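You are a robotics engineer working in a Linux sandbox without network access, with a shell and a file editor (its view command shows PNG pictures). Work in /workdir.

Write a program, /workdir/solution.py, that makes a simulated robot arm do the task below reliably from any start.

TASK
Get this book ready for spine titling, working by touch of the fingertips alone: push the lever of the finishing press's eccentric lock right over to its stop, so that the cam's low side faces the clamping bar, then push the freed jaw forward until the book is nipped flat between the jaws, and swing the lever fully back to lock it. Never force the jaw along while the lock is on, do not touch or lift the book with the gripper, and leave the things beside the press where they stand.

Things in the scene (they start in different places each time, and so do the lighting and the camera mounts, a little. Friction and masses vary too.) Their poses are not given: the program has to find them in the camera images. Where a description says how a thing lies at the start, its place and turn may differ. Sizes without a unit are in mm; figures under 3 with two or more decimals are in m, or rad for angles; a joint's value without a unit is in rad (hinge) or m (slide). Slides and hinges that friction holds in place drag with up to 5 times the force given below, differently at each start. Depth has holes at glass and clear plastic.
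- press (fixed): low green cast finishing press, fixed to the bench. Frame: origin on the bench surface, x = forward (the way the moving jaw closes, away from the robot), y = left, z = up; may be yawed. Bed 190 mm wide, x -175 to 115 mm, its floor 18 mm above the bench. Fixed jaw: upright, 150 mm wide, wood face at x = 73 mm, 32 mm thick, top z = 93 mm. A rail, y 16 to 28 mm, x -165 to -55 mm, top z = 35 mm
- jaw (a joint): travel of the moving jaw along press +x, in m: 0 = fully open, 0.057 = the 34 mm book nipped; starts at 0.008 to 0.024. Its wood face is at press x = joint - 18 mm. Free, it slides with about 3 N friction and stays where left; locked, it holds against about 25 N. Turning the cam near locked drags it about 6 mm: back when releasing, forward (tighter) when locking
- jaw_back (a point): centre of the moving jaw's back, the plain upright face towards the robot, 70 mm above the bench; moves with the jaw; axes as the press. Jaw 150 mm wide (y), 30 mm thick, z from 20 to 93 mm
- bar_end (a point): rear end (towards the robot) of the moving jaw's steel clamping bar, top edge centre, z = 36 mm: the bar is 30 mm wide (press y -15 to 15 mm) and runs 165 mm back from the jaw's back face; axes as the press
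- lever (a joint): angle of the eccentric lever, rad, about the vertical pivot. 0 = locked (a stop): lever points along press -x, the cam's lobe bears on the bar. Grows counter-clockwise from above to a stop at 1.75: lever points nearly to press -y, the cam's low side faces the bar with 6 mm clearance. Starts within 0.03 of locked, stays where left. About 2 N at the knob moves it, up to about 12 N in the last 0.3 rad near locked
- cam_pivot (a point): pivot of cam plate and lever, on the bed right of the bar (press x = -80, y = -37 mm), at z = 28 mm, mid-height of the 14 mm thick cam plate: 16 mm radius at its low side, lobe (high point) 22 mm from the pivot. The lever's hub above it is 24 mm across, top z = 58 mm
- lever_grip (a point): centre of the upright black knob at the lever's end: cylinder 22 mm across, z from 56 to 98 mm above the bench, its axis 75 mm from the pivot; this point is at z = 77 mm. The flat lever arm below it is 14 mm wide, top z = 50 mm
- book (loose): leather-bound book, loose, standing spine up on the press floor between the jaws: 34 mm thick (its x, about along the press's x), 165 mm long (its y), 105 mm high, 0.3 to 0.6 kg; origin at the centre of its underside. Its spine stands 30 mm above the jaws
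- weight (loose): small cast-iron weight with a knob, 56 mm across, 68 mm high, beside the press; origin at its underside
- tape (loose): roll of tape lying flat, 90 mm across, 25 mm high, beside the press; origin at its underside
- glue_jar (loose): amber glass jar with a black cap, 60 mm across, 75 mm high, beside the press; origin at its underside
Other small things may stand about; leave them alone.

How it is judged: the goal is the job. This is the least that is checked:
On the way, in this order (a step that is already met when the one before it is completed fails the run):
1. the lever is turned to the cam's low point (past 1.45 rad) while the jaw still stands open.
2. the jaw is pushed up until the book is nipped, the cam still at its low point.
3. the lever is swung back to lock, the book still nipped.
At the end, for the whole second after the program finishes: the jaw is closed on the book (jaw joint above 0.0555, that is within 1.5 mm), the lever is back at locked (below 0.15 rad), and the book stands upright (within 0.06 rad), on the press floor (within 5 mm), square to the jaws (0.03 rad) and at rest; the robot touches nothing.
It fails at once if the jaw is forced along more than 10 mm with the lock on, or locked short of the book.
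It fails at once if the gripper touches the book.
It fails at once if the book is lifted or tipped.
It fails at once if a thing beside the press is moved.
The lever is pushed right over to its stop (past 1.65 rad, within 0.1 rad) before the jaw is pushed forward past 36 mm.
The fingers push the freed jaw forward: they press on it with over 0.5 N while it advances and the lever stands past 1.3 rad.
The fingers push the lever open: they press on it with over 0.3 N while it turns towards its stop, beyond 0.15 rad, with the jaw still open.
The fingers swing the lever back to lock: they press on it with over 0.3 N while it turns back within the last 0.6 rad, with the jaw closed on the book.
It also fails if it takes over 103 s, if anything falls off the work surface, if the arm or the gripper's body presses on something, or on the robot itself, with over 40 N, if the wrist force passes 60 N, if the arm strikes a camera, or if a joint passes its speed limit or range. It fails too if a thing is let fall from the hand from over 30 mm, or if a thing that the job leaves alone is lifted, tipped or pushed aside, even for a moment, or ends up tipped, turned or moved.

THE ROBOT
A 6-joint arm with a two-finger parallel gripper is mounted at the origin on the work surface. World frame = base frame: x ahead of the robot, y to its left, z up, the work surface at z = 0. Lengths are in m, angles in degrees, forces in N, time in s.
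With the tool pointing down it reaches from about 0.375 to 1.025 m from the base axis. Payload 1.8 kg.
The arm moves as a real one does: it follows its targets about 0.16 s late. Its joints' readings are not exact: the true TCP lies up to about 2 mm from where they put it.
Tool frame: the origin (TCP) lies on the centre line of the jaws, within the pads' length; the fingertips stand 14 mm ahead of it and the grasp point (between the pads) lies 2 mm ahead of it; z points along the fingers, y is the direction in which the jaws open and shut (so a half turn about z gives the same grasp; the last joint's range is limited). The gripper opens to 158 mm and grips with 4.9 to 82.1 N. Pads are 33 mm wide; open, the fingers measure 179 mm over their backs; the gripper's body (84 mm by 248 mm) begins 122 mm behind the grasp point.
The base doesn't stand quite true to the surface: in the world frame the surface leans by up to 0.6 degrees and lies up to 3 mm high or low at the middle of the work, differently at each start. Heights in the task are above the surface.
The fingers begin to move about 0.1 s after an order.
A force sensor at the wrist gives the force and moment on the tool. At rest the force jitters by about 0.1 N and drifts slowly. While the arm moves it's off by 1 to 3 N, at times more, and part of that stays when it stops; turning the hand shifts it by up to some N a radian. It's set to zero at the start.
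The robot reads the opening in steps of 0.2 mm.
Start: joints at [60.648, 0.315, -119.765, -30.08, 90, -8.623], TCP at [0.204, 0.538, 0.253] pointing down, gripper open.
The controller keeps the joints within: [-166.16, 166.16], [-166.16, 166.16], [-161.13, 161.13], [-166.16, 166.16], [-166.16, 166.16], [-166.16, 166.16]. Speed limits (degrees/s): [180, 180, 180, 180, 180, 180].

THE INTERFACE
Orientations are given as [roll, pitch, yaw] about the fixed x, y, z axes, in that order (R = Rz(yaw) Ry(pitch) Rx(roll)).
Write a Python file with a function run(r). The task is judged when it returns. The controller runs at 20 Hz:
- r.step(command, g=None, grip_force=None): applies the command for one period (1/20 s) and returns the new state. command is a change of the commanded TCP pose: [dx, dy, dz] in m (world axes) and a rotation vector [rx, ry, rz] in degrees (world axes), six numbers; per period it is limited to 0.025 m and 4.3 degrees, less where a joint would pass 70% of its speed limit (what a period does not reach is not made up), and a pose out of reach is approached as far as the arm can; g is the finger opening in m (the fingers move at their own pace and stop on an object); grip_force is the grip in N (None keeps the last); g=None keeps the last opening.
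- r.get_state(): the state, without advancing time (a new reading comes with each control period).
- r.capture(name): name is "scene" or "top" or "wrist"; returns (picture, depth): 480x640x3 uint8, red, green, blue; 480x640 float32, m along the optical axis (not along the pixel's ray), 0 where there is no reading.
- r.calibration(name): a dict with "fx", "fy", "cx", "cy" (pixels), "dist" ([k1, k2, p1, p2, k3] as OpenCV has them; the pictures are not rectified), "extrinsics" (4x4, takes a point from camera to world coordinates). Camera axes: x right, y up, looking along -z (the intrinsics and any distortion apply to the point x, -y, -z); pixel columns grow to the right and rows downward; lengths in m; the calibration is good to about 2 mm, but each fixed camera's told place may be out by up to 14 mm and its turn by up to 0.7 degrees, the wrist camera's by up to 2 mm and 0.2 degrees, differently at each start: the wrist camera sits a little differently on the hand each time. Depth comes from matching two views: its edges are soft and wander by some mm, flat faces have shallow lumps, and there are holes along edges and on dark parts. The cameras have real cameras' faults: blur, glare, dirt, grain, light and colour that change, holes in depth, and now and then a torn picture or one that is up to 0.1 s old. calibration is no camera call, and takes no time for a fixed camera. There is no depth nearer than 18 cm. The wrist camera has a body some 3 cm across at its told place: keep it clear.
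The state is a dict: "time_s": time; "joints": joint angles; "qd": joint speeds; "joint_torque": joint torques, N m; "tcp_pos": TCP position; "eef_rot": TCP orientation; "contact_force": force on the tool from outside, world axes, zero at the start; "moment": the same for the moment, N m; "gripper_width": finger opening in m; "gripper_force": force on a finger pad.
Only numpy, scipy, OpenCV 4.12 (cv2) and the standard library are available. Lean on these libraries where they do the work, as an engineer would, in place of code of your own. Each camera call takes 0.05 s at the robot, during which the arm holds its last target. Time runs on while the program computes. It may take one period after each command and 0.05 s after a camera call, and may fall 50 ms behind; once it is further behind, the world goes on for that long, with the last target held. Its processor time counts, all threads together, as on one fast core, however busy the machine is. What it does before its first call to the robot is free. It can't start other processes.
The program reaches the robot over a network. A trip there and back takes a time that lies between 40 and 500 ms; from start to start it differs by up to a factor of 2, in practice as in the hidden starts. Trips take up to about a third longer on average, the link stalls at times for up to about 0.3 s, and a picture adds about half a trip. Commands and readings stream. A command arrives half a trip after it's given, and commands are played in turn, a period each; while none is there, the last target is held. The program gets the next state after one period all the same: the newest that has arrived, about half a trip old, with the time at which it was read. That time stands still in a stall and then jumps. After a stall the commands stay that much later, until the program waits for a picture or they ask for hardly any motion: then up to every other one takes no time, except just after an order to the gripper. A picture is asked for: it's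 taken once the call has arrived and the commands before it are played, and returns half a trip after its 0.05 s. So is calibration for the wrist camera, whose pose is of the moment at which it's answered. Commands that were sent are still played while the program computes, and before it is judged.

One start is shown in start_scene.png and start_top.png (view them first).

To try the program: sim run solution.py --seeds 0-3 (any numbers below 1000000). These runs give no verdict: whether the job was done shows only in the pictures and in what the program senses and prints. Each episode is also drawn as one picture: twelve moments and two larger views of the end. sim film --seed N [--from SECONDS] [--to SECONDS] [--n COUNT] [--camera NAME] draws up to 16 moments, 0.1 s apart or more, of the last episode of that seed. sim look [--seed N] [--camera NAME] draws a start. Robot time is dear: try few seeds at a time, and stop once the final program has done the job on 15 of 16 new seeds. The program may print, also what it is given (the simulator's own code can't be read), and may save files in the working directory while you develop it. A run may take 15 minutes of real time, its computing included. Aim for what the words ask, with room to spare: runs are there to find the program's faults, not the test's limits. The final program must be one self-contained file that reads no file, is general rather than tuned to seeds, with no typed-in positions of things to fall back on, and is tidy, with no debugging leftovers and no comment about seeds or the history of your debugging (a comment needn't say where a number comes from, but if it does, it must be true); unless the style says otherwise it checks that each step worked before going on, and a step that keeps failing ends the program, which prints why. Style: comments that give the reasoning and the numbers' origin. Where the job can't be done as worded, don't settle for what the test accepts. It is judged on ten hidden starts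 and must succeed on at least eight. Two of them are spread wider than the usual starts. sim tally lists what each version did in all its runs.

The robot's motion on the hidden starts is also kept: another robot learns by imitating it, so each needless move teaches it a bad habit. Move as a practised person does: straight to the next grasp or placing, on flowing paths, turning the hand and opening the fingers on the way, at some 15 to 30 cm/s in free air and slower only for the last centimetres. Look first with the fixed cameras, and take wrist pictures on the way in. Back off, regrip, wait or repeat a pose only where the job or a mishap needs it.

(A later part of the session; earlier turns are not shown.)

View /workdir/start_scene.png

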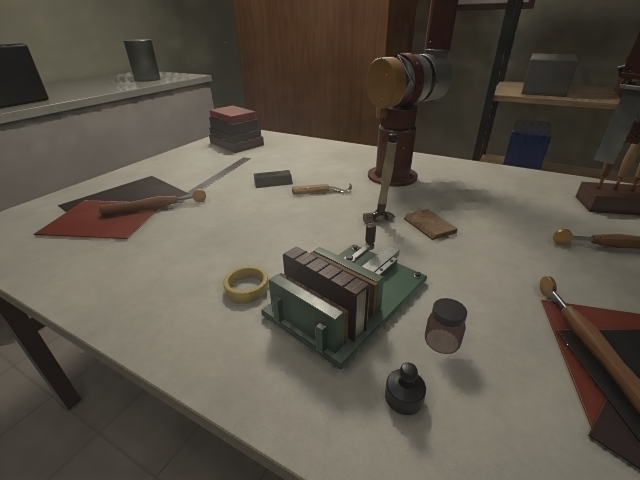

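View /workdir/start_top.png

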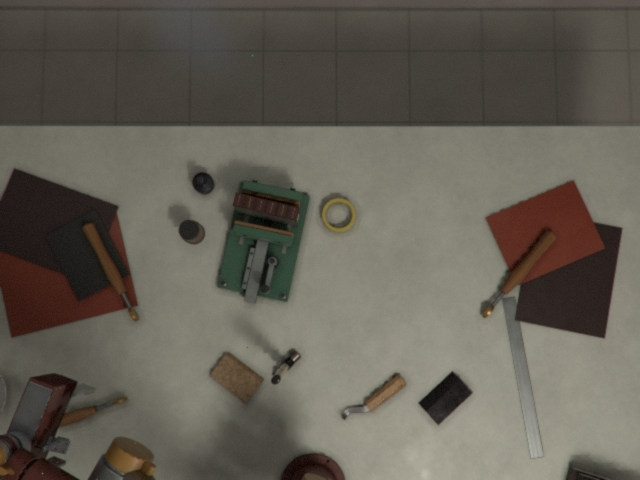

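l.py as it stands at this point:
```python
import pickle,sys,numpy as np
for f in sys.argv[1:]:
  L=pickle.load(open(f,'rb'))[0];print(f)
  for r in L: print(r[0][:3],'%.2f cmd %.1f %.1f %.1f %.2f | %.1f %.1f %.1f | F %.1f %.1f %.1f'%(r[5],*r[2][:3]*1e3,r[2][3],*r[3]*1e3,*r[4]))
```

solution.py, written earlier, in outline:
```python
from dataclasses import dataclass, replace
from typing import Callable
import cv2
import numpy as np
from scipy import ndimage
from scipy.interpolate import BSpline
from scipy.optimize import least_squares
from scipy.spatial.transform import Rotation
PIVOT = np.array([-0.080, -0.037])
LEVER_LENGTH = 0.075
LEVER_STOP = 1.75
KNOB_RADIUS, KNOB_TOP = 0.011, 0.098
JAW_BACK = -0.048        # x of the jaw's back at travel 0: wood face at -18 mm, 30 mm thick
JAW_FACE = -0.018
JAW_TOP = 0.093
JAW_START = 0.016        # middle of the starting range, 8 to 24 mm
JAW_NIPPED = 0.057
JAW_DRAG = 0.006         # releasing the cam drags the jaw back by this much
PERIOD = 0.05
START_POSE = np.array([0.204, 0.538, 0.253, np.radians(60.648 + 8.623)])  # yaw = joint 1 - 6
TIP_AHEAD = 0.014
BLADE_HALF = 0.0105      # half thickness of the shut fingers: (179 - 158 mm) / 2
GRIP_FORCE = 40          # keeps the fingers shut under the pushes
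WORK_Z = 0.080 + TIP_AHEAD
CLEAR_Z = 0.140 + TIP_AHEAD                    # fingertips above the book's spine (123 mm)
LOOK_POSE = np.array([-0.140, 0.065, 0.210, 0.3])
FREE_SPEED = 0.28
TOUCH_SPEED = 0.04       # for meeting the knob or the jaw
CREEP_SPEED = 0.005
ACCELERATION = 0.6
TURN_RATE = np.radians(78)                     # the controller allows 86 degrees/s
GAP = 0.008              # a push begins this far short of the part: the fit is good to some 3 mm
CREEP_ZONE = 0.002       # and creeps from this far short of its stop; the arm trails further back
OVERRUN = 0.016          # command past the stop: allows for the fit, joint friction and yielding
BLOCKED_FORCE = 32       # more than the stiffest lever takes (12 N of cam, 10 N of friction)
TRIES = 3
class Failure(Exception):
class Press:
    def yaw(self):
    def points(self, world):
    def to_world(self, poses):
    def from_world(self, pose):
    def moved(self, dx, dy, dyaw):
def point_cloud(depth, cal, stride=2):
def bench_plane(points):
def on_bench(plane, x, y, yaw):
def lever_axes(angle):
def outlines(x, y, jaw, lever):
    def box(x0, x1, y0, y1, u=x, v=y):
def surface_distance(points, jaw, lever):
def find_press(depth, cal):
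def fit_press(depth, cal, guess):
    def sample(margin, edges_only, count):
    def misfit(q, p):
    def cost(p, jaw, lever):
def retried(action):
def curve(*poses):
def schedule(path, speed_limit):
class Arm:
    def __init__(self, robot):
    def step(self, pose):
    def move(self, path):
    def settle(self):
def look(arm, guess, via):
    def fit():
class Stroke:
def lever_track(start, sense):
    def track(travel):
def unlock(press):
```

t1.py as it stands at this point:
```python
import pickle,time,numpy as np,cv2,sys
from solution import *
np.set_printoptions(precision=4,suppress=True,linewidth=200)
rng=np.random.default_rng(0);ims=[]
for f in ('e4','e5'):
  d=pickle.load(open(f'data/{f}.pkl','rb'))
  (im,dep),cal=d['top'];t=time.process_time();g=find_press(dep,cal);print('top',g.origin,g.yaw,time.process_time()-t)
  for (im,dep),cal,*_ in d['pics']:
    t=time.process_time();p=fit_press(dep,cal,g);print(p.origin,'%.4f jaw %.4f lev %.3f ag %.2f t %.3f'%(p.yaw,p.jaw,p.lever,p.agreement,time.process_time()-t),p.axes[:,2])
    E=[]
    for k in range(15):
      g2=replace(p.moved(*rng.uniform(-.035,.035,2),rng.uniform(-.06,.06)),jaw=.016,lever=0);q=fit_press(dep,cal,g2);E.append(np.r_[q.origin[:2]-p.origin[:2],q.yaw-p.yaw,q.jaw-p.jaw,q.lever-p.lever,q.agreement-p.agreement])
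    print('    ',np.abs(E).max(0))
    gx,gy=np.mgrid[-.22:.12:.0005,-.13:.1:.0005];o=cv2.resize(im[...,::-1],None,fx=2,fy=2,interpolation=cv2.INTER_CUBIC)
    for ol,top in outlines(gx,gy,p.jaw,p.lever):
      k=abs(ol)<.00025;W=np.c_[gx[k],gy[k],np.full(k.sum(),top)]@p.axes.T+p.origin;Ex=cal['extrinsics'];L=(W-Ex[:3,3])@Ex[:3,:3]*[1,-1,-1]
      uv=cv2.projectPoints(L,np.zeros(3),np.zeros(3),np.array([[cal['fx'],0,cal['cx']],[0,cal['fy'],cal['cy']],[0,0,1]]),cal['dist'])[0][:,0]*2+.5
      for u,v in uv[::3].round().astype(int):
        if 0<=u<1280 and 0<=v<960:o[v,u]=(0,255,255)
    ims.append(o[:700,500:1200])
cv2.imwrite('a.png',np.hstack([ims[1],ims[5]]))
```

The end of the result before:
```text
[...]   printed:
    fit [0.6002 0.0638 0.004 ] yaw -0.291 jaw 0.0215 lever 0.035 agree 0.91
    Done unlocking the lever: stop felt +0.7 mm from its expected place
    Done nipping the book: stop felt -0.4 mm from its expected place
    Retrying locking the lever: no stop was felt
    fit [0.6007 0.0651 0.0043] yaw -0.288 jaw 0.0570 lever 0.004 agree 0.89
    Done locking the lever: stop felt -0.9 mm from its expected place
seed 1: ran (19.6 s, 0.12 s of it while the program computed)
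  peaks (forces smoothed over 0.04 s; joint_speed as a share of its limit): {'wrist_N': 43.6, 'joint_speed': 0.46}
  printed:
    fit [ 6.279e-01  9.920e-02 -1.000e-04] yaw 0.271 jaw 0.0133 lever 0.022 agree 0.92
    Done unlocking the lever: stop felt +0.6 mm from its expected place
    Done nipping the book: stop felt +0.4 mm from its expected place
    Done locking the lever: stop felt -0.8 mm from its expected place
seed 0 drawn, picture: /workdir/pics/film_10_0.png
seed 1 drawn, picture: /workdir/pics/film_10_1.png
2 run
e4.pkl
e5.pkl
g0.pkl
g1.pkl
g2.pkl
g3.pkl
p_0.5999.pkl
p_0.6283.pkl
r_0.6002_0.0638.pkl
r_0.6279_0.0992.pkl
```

```bash
cd /workdir; cat > pl.py <<'E'
import pickle,sys,numpy as np
import cv2
def panel(L):
    im=np.full((460,1800,3),255,np.uint8)
    t=np.array([r[5] for r in L]);F=np.array([r[4] for r in L]);P=np.array([r[3] for r in L]);C=np.array([r[2] for r in L])
    X=lambda t_:40+(t_-t[0])/(t[-1]-t[0])*1300
    for f in range(-40,50,10):
        cv2.line(im,(40,230-5*f),(1340,230-5*f),(220,220,220));cv2.putText(im,str(f),(2,234-5*f),0,.45,(0,0,0))
    for s in range(int(t[0])+1,int(t[-1])+1): cv2.putText(im,str(s),(int(X(s)),455),0,.45,(0,0,0))
    for k,c in enumerate([(0,0,255),(0,160,0),(255,0,0)]): cv2.polylines(im,[np.c_[X(t),230-5*F[:,k]].astype(np.int32)],False,c,1,cv2.LINE_AA)
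    v=np.linalg.norm(np.diff(C[:,:3],axis=0),axis=1)*20
    cv2.polylines(im,[np.c_[X(t[1:]),430-500*v].astype(np.int32)],False,(0,0,0),1,cv2.LINE_AA)
    M=lambda p:np.c_[1560-p[:,1]*2000,80-p[:,0]*2000].astype(np.int32)
    cv2.polylines(im,[M(C)],False,(180,180,180));cv2.polylines(im,[M(P)],False,(0,0,255))
    for c in ([-.155,-.037],[-.0666,-.1108]):cv2.circle(im,tuple(map(int,M(np.array([c]))[0])),22,(0,0,0))
    return im
cv2.imwrite('a.png',np.vstack([panel(pickle.load(open(f,'rb'))[0]) for f in sys.argv[1:]]))
E
python3 pl.py data/r_*; python3 l.py data/r_0.6002* | awk '$1=="loc"' | sed -n 45,130p
```

View /workdir/a.png

View /workdir/pics/film_10_1.png

```text
Traceback (most recent call last):
  File "/workdir/pl.py", line 17, in <module>
    cv2.imwrite('a.png',np.vstack([panel(pickle.load(open(f,'rb'))[0]) for f in sys.argv[1:]]))
                                         ~~~~~~~~~~~^^^^^^^^^^^^^^
ModuleNotFoundError: No module named 'program'
Traceback (most recent call last):
  File "/workdir/l.py", line 3, in <module>
    L=pickle.load(open(f,'rb'))[0];print(f)
      ~~~~~~~~~~~^^^^^^^^^^^^^^
ModuleNotFoundError: No module named 'program'
```

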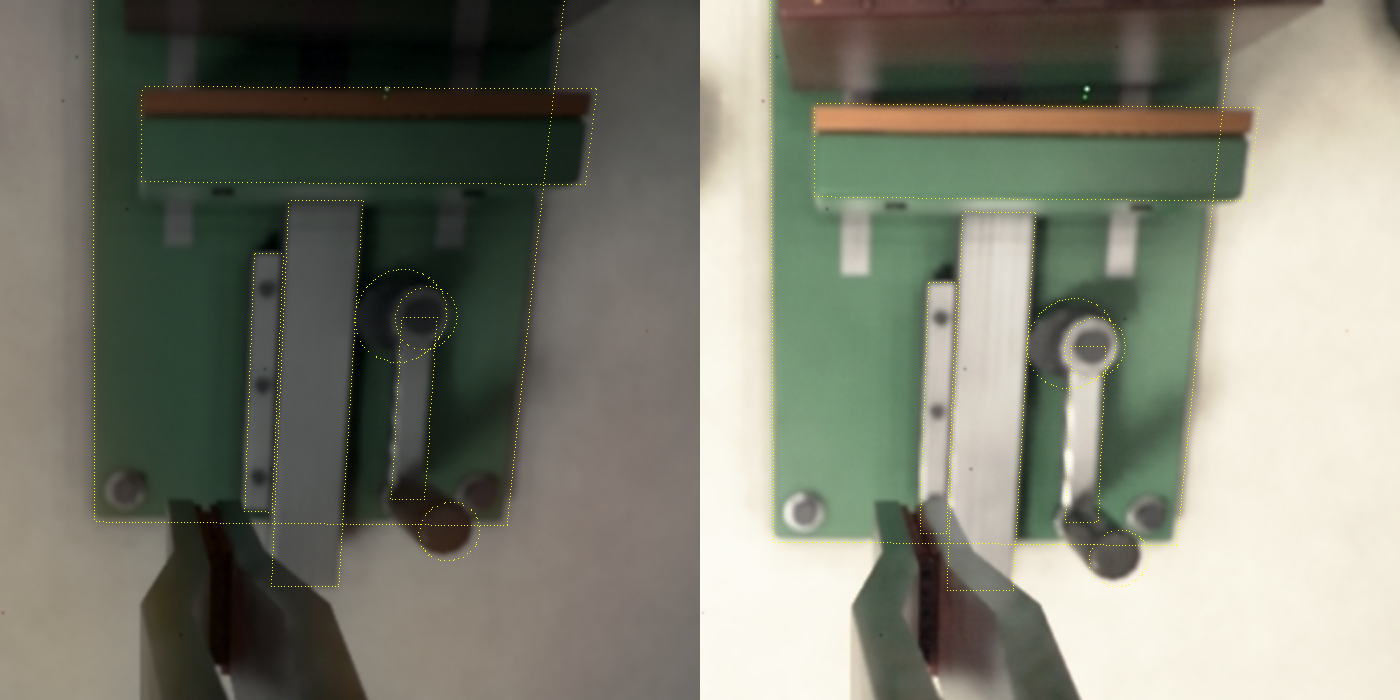

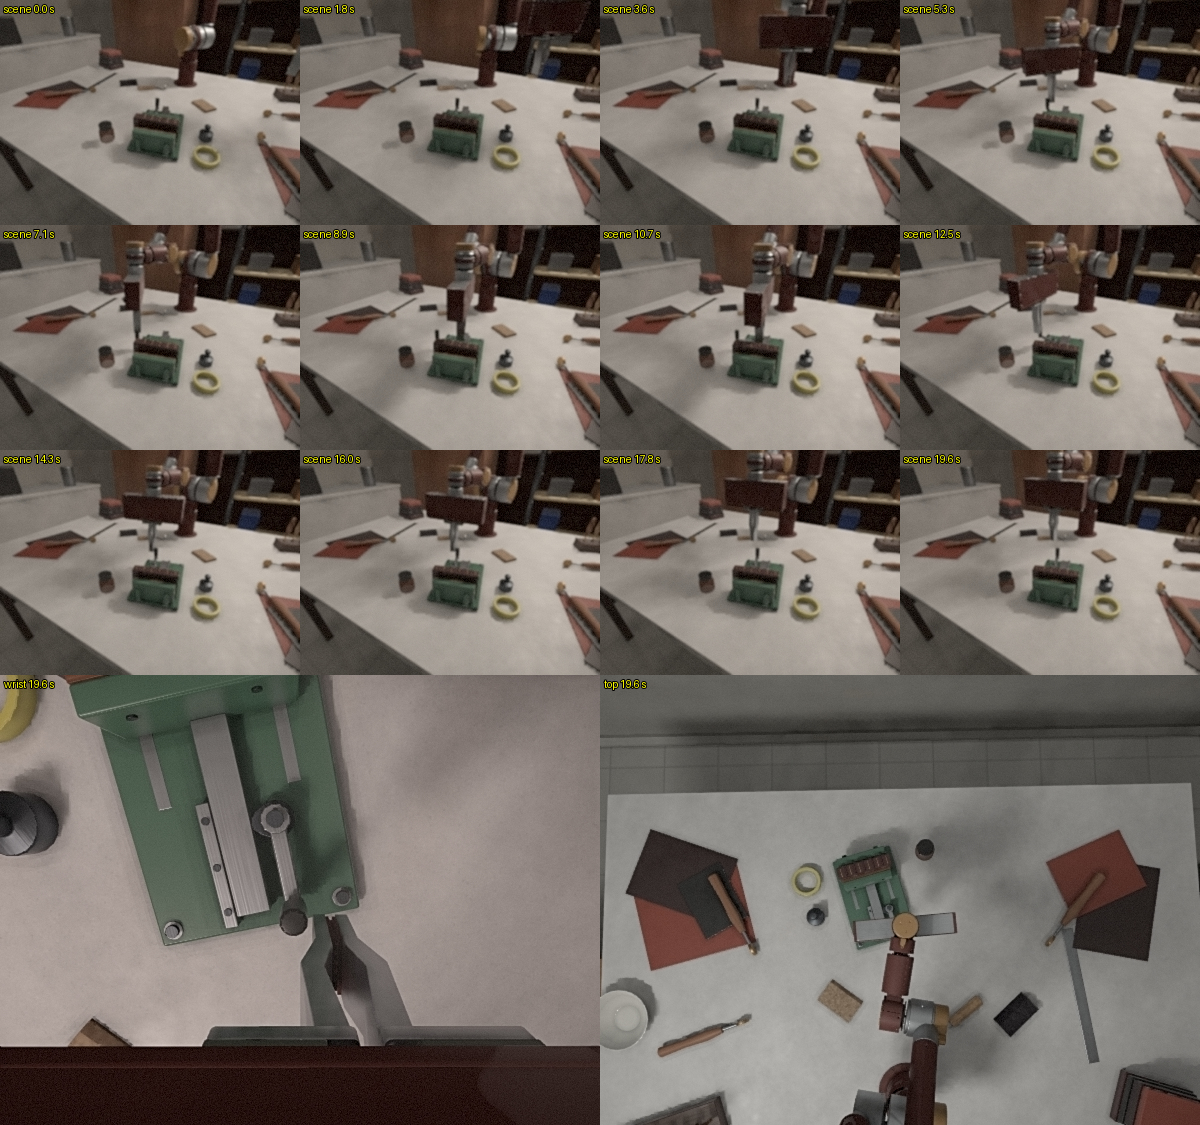

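```bash
cd /workdir; echo "from solution import *" > program.py; python3 pl.py data/r_*; python3 l.py data/r_0.6002* | awk '$1=="loc"' | sed -n 45,130p;  python3 l.py data/r_0.6279* | awk '$1=="nip"' | sed -n 15,80p
```

View /workdir/a.png

```text
loc 13.50 cmd -134.8 -92.5 94.0 0.51 | -102.5 -113.3 95.6 | F 5.3 -0.4 -4.6
loc 13.56 cmd -138.3 -88.9 94.0 0.45 | -107.8 -111.6 95.6 | F 5.6 -1.0 -4.3
loc 13.61 cmd -141.5 -85.0 94.0 0.38 | -112.2 -109.9 95.7 | F 5.6 -1.8 -4.9
loc 13.65 cmd -144.4 -81.0 94.0 0.32 | -115.8 -108.2 95.7 | F 4.8 -3.1 -3.8
loc 13.71 cmd -147.1 -76.8 94.0 0.26 | -120.6 -105.6 95.7 | F 3.8 -4.2 -2.6
loc 13.76 cmd -149.5 -72.4 94.0 0.19 | -124.6 -103.2 95.7 | F 4.3 -5.3 -0.6
loc 13.81 cmd -151.6 -67.9 94.0 0.13 | -128.4 -100.5 95.6 | F 2.3 -7.4 0.9
loc 13.86 cmd -153.2 -64.0 94.0 0.07 | -131.9 -97.7 95.6 | F 0.5 -7.2 2.0
loc 13.91 cmd -154.1 -61.4 94.0 0.04 | -135.3 -94.7 95.6 | F -0.6 -9.8 4.9
loc 13.96 cmd -154.4 -60.3 94.0 0.02 | -138.6 -91.2 95.4 | F -2.9 -10.5 6.4
loc 14.00 cmd -154.5 -60.0 94.0 0.02 | -141.4 -87.6 95.1 | F -2.5 -7.9 6.3
loc 14.06 cmd -154.6 -59.8 94.0 0.02 | -144.8 -82.6 94.8 | F -2.5 -6.8 5.0
loc 14.11 cmd -154.7 -59.6 94.0 0.01 | -147.4 -78.4 94.5 | F -2.9 -7.7 5.9
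loc 14.16 cmd -154.8 -59.3 94.0 0.01 | -149.0 -76.1 94.6 | F -4.5 -10.1 6.3
loc 14.21 cmd -154.8 -59.1 94.0 0.01 | -150.0 -74.6 94.5 | F -5.2 -13.5 9.9
loc 14.26 cmd -154.9 -58.8 94.0 0.00 | -150.8 -73.5 94.5 | F -6.4 -15.3 9.9
loc 14.31 cmd -155.0 -58.6 94.0 0.00 | -151.2 -72.9 94.5 | F -7.8 -15.8 12.4
loc 14.35 cmd -155.0 -58.4 94.0 -0.00 | -151.4 -72.5 94.5 | F -8.1 -16.6 13.1
loc 14.40 cmd -155.1 -58.1 94.0 -0.01 | -151.6 -72.2 94.5 | F -8.2 -17.6 13.6
loc 14.46 cmd -155.2 -57.9 94.0 -0.01 | -151.8 -72.0 94.5 | F -9.2 -17.6 14.4
loc 14.51 cmd -155.2 -57.6 94.0 -0.01 | -151.9 -71.8 94.5 | F -9.6 -17.6 15.6
loc 14.55 cmd -155.3 -57.4 94.0 -0.01 | -152.0 -71.7 94.5 | F -9.7 -17.9 15.3
loc 14.61 cmd -155.4 -57.2 94.0 -0.02 | -152.1 -71.5 94.5 | F -10.1 -18.3 15.9
loc 14.66 cmd -155.4 -56.9 94.0 -0.02 | -152.1 -71.3 94.5 | F -10.7 -18.5 16.1
loc 14.70 cmd -155.5 -56.7 94.0 -0.02 | -152.2 -71.3 94.5 | F -10.4 -18.5 16.0
loc 14.75 cmd -155.6 -56.4 94.0 -0.03 | -152.3 -71.1 94.5 | F -10.0 -18.1 15.7
loc 14.80 cmd -155.6 -56.2 94.0 -0.03 | -152.4 -70.8 94.4 | F -9.9 -18.3 15.2
loc 14.84 cmd -155.7 -55.9 94.0 -0.03 | -152.4 -70.8 94.4 | F -10.4 -18.7 15.6
loc 14.90 cmd -155.7 -55.7 94.0 -0.04 | -152.6 -70.5 94.4 | F -10.7 -18.7 15.9
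loc 14.95 cmd -155.8 -55.5 94.0 -0.04 | -152.7 -70.4 94.4 | F -10.6 -19.2 16.0
loc 15.01 cmd -155.9 -55.2 94.0 -0.04 | -152.8 -70.0 94.4 | F -11.1 -19.3 16.0
loc 15.03 cmd -155.9 -55.0 94.0 -0.05 | -152.9 -69.9 94.4 | F -10.7 -19.0 16.4
loc 15.11 cmd -156.0 -54.7 94.0 -0.05 | -152.9 -69.9 94.4 | F -11.3 -19.2 17.3
loc 15.16 cmd -156.0 -54.5 94.0 -0.05 | -153.1 -69.5 94.4 | F -12.1 -18.8 17.3
loc 15.19 cmd -156.1 -54.2 94.0 -0.06 | -153.2 -69.4 94.4 | F -11.0 -18.9 17.2
loc 15.26 cmd -156.1 -54.0 94.0 -0.06 | -153.2 -69.3 94.4 | F -11.7 -19.9 17.7
loc 15.31 cmd -156.2 -53.8 94.0 -0.06 | -153.4 -68.8 94.4 | F -12.2 -19.4 18.1
loc 15.36 cmd -156.3 -53.5 94.0 -0.07 | -153.4 -68.7 94.4 | F -11.5 -20.0 17.7
loc 15.40 cmd -156.3 -53.3 94.0 -0.07 | -153.5 -68.7 94.4 | F -11.9 -20.2 18.5
loc 15.46 cmd -156.4 -53.0 94.0 -0.07 | -153.6 -68.7 94.4 | F -11.9 -20.0 18.8
loc 15.49 cmd -156.4 -52.8 94.0 -0.08 | -153.7 -68.3 94.4 | F -13.0 -19.6 19.3
loc 15.56 cmd -156.5 -52.5 94.0 -0.08 | -153.8 -68.0 94.4 | F -10.7 -20.1 16.4
loc 15.59 cmd -156.5 -52.3 94.0 -0.08 | -153.8 -67.9 94.4 | F -11.1 -20.2 17.4
loc 15.65 cmd -156.6 -52.0 94.0 -0.09 | -153.9 -67.9 94.4 | F -10.4 -20.7 16.8
loc 15.70 cmd -156.6 -51.8 94.0 -0.09 | -154.1 -67.2 94.4 | F -11.1 -19.5 17.2
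loc 15.76 cmd -156.7 -51.5 94.0 -0.09 | -154.2 -67.2 94.4 | F -11.3 -19.9 18.1
loc 15.80 cmd -156.7 -51.3 94.0 -0.09 | -154.2 -67.1 94.4 | F -11.1 -19.9 17.0
loc 15.86 cmd -156.7 -51.1 94.0 -0.10 | -154.3 -66.9 94.4 | F -10.2 -20.9 16.5
loc 15.90 cmd -156.8 -50.8 94.0 -0.10 | -154.5 -66.3 94.4 | F -11.0 -19.4 17.1
loc 15.96 cmd -156.8 -50.6 94.0 -0.10 | -154.6 -66.2 94.4 | F -11.9 -19.9 18.0
loc 16.01 cmd -156.9 -50.3 94.0 -0.11 | -154.6 -66.2 94.4 | F -11.4 -20.2 17.4
loc 16.03 cmd -156.9 -50.1 94.0 -0.11 | -154.6 -66.2 94.4 | F -11.4 -20.6 18.1
loc 16.11 cmd -157.0 -49.8 94.0 -0.11 | -154.9 -65.4 94.3 | F -11.6 -19.4 17.8
loc 16.16 cmd -157.0 -49.6 94.0 -0.12 | -155.0 -65.2 94.4 | F -11.0 -19.7 16.8
loc 16.19 cmd -157.0 -49.3 94.0 -0.12 | -155.0 -65.2 94.3 | F -11.5 -20.1 18.0
loc 16.26 cmd -157.1 -49.1 94.0 -0.12 | -155.1 -65.1 94.4 | F -11.3 -20.6 17.6
loc 16.31 cmd -157.1 -48.8 94.0 -0.13 | -155.1 -64.9 94.4 | F -9.4 -22.1 15.9
loc 16.36 cmd -157.2 -48.6 94.0 -0.13 | -155.4 -64.1 94.4 | F -10.7 -19.4 16.8
loc 16.39 cmd -157.2 -48.3 94.0 -0.13 | -155.4 -64.1 94.4 | F -11.0 -20.1 16.7
loc 16.40 cmd -157.2 -48.1 94.0 -0.14 | -155.4 -64.1 94.4 | F -11.4 -20.1 17.2
loc 16.51 cmd -157.3 -47.9 94.0 -0.14 | -155.5 -64.0 94.4 | F -11.1 -20.3 17.6
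loc 16.56 cmd -157.3 -47.6 94.0 -0.14 | -155.6 -63.6 94.4 | F -10.0 -21.4 15.8
loc 16.61 cmd -157.3 -47.4 94.0 -0.15 | -155.9 -62.2 94.4 | F -9.8 -17.2 15.2
loc 16.63 cmd -157.4 -47.1 94.0 -0.15 | -156.0 -62.1 94.4 | F -8.6 -17.2 13.4
loc 16.70 cmd -157.4 -46.9 94.0 -0.15 | -156.1 -62.0 94.4 | F -9.2 -17.7 14.0
loc 16.75 cmd -157.4 -46.6 94.0 -0.16 | -156.1 -62.0 94.4 | F -9.7 -18.3 15.3
loc 16.81 cmd -157.5 -46.4 94.0 -0.16 | -156.2 -61.9 94.4 | F -8.9 -18.5 14.4
loc 16.83 cmd -157.5 -46.1 94.0 -0.16 | -156.2 -61.9 94.4 | F -9.2 -18.8 14.9
loc 16.90 cmd -157.5 -45.9 94.0 -0.17 | -156.3 -61.8 94.4 | F -8.7 -19.2 14.8
loc 16.96 cmd -157.5 -45.6 94.0 -0.17 | -156.3 -61.8 94.4 | F -9.1 -20.2 14.9
loc 17.01 cmd -157.6 -45.4 94.0 -0.17 | -156.4 -61.3 94.4 | F -8.9 -19.6 16.2
loc 17.06 cmd -157.6 -45.1 94.0 -0.17 | -156.6 -60.7 94.4 | F -7.6 -18.2 13.3
loc 17.11 cmd -157.6 -44.9 94.0 -0.18 | -156.6 -60.6 94.4 | F -8.3 -18.5 14.7
loc 17.15 cmd -157.6 -44.6 94.0 -0.18 | -156.7 -60.6 94.4 | F -7.6 -18.6 13.0
loc 17.21 cmd -157.7 -44.4 94.0 -0.18 | -156.7 -60.5 94.4 | F -7.8 -19.5 13.4
loc 17.26 cmd -157.7 -44.1 94.0 -0.19 | -156.8 -60.5 94.4 | F -7.8 -19.8 13.5
loc 17.31 cmd -157.7 -43.9 94.0 -0.19 | -157.0 -59.5 94.4 | F -7.4 -17.9 12.0
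loc 17.36 cmd -157.7 -43.6 94.0 -0.19 | -157.0 -59.3 94.4 | F -7.2 -18.5 11.0
loc 17.41 cmd -157.8 -43.4 94.0 -0.20 | -157.1 -59.2 94.4 | F -7.1 -18.6 10.6
loc 17.44 cmd -157.8 -43.1 94.0 -0.20 | -157.1 -59.2 94.4 | F -7.5 -19.1 10.9
loc 17.50 cmd -157.8 -42.9 94.0 -0.20 | -157.2 -59.2 94.4 | F -7.7 -19.4 11.1
loc 17.56 cmd -157.8 -42.8 94.0 -0.21 | -157.2 -58.3 94.5 | F -7.3 -17.9 10.1
loc 17.59 cmd -157.8 -42.6 94.0 -0.21 | -157.2 -58.3 94.5 | F -7.8 -18.5 11.2
loc 17.66 cmd -157.8 -42.5 94.0 -0.21 | -157.2 -58.3 94.5 | F -9.6 -19.3 13.7
loc 17.71 cmd -157.8 -42.4 94.0 -0.21 | -157.3 -58.3 94.4 | F -11.1 -20.7 15.7
loc 17.76 cmd -157.8 -42.4 94.0 -0.21 | -157.3 -58.2 94.4 | F -11.2 -21.1 16.0
nip 7.78 cmd -80.3 -11.7 94.0 1.59 | -97.5 -75.5 92.6 | F -1.5 -2.9 1.5
nip 7.83 cmd -75.6 -6.2 94.0 1.58 | -96.0 -64.0 92.6 | F -1.8 1.7 2.3
nip 7.88 cmd -70.8 -2.7 94.0 1.57 | -93.6 -51.8 92.6 | F 0.3 1.4 -0.8
nip 7.93 cmd -65.8 -0.7 94.0 1.57 | -90.7 -40.1 92.7 | F 0.2 -0.6 1.2
nip 7.98 cmd -61.7 -0.1 94.0 1.57 | -88.6 -29.1 92.8 | F -1.2 1.1 1.4
nip 8.03 cmd -59.1 0.0 94.0 1.57 | -85.2 -19.1 93.2 | F -1.6 3.9 -0.9
nip 8.07 cmd -57.1 -0.0 94.0 1.57 | -81.0 -12.9 94.0 | F -1.6 3.1 0.5
nip 8.14 cmd -55.1 0.0 94.0 1.57 | -73.7 -5.9 95.4 | F 0.4 0.9 1.2
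nip 8.18 cmd -53.1 -0.0 94.0 1.57 | -69.4 -2.5 95.7 | F 0.7 1.3 -0.1
nip 8.22 cmd -51.1 -0.0 94.0 1.57 | -66.5 -0.6 95.6 | F 1.2 2.0 -0.8
nip 8.28 cmd -49.1 -0.0 94.0 1.57 | -61.9 1.1 95.0 | F 0.1 1.5 0.5
nip 8.32 cmd -47.0 0.0 94.0 1.57 | -60.3 1.1 94.7 | F -0.2 0.4 -0.0
nip 8.38 cmd -43.8 0.0 94.0 1.57 | -57.5 1.0 94.1 | F -0.1 0.1 0.8
nip 8.43 cmd -40.3 -0.0 94.0 1.57 | -55.6 0.8 93.8 | F 0.4 0.4 0.1
nip 8.48 cmd -36.8 -0.0 94.0 1.57 | -53.6 0.5 93.7 | F 0.6 0.6 -0.7
nip 8.53 cmd -33.3 0.0 94.0 1.57 | -51.7 0.3 93.6 | F -0.2 0.5 -0.1
nip 8.57 cmd -29.8 -0.0 94.0 1.57 | -50.4 0.2 93.6 | F -0.0 0.4 -0.4
nip 8.62 cmd -26.3 -0.0 94.0 1.57 | -49.0 -0.0 93.0 | F -11.7 2.9 11.1
nip 8.68 cmd -22.8 0.0 94.0 1.57 | -46.9 -0.1 92.6 | F -14.6 2.7 13.4
nip 8.73 cmd -19.3 0.0 94.0 1.57 | -43.4 -0.1 92.6 | F -11.7 2.0 11.1
nip 8.78 cmd -15.8 -0.0 94.0 1.57 | -40.2 -0.1 92.6 | F -12.2 2.2 11.3
nip 8.82 cmd -12.3 -0.0 94.0 1.57 | -37.9 -0.1 92.6 | F -12.9 1.8 11.9
nip 8.88 cmd -8.8 0.0 94.0 1.57 | -33.2 -0.1 92.6 | F -13.0 1.9 11.5
nip 8.94 cmd -5.6 0.0 94.0 1.57 | -29.1 -0.1 92.6 | F -13.5 2.9 11.1
nip 8.98 cmd -3.7 -0.0 94.0 1.57 | -26.2 -0.1 92.6 | F -12.9 2.1 11.8
nip 9.03 cmd -3.1 0.0 94.0 1.57 | -22.7 -0.1 92.6 | F -12.8 1.9 11.4
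nip 9.07 cmd -2.9 -0.0 94.0 1.57 | -20.4 -0.1 92.6 | F -12.6 2.5 11.8
nip 9.13 cmd -2.6 0.0 94.0 1.57 | -15.7 -0.1 92.6 | F -12.9 2.8 12.4
nip 9.18 cmd -2.4 -0.0 94.0 1.57 | -12.4 -0.1 92.6 | F -13.7 3.0 14.2
nip 9.23 cmd -2.1 0.0 94.0 1.57 | -9.7 -0.1 92.6 | F -13.3 2.7 14.4
nip 9.28 cmd -1.9 0.0 94.0 1.57 | -7.9 -0.1 92.6 | F -13.0 2.8 13.4
nip 9.32 cmd -1.6 -0.0 94.0 1.57 | -6.9 -0.1 92.6 | F -13.6 2.8 13.5
nip 9.39 cmd -1.4 0.0 94.0 1.57 | -6.0 -0.1 92.6 | F -14.1 2.8 13.4
nip 9.43 cmd -1.1 -0.0 94.0 1.57 | -5.7 -0.1 92.6 | F -14.1 2.8 14.0
nip 9.48 cmd -0.9 0.0 94.0 1.57 | -5.4 -0.1 92.6 | F -14.1 2.8 13.8
nip 9.53 cmd -0.6 -0.0 94.0 1.57 | -5.1 -0.1 92.6 | F -14.4 2.7 13.9
nip 9.59 cmd -0.4 0.0 94.0 1.57 | -4.8 -0.1 92.6 | F -14.2 2.8 14.1
nip 9.63 cmd -0.1 -0.0 94.0 1.57 | -4.6 -0.1 92.6 | F -14.2 2.7 13.9
nip 9.68 cmd 0.1 0.0 94.0 1.57 | -4.3 -0.1 92.6 | F -14.1 2.5 14.0
nip 9.72 cmd 0.4 -0.0 94.0 1.57 | -4.1 -0.1 92.6 | F -14.1 2.4 13.9
nip 9.77 cmd 0.6 -0.0 94.0 1.57 | -3.9 -0.1 92.6 | F -14.1 2.7 14.3
nip 9.83 cmd 0.9 -0.0 94.0 1.57 | -3.6 -0.1 92.6 | F -14.2 2.6 14.1
nip 9.88 cmd 1.1 -0.0 94.0 1.57 | -3.3 -0.1 92.6 | F -14.3 2.6 14.0
nip 9.93 cmd 1.4 0.0 94.0 1.57 | -3.1 -0.1 92.6 | F -14.1 2.8 13.8
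nip 9.98 cmd 1.6 -0.0 94.0 1.57 | -2.8 -0.1 92.6 | F -14.2 2.8 13.8
nip 10.03 cmd 1.9 0.0 94.0 1.57 | -2.6 -0.1 92.6 | F -14.3 2.6 13.9
nip 10.08 cmd 2.1 -0.0 94.0 1.57 | -2.3 -0.1 92.5 | F -14.0 2.5 14.0
nip 10.12 cmd 2.4 0.0 94.0 1.57 | -2.1 -0.1 92.5 | F -14.2 2.4 14.0
nip 10.18 cmd 2.6 -0.0 94.0 1.57 | -1.8 -0.1 92.5 | F -14.2 2.8 14.2
nip 10.22 cmd 2.9 -0.0 94.0 1.57 | -1.6 -0.1 92.6 | F -14.1 2.5 14.1
nip 10.28 cmd 3.1 -0.0 94.0 1.57 | -1.3 -0.1 92.5 | F -14.0 2.3 14.0
nip 10.33 cmd 3.4 0.0 94.0 1.57 | -1.1 -0.1 92.5 | F -15.4 2.7 14.8
nip 10.38 cmd 3.6 -0.0 94.0 1.57 | -1.1 -0.1 92.5 | F -17.5 3.0 17.3
nip 10.43 cmd 3.9 0.0 94.0 1.57 | -1.1 -0.1 92.5 | F -20.1 3.6 20.6
nip 10.47 cmd 4.1 -0.0 94.0 1.57 | -1.1 -0.1 92.5 | F -20.8 3.6 20.4
nip 10.53 cmd 4.4 0.0 94.0 1.57 | -1.1 -0.1 92.5 | F -23.4 3.9 23.3
```

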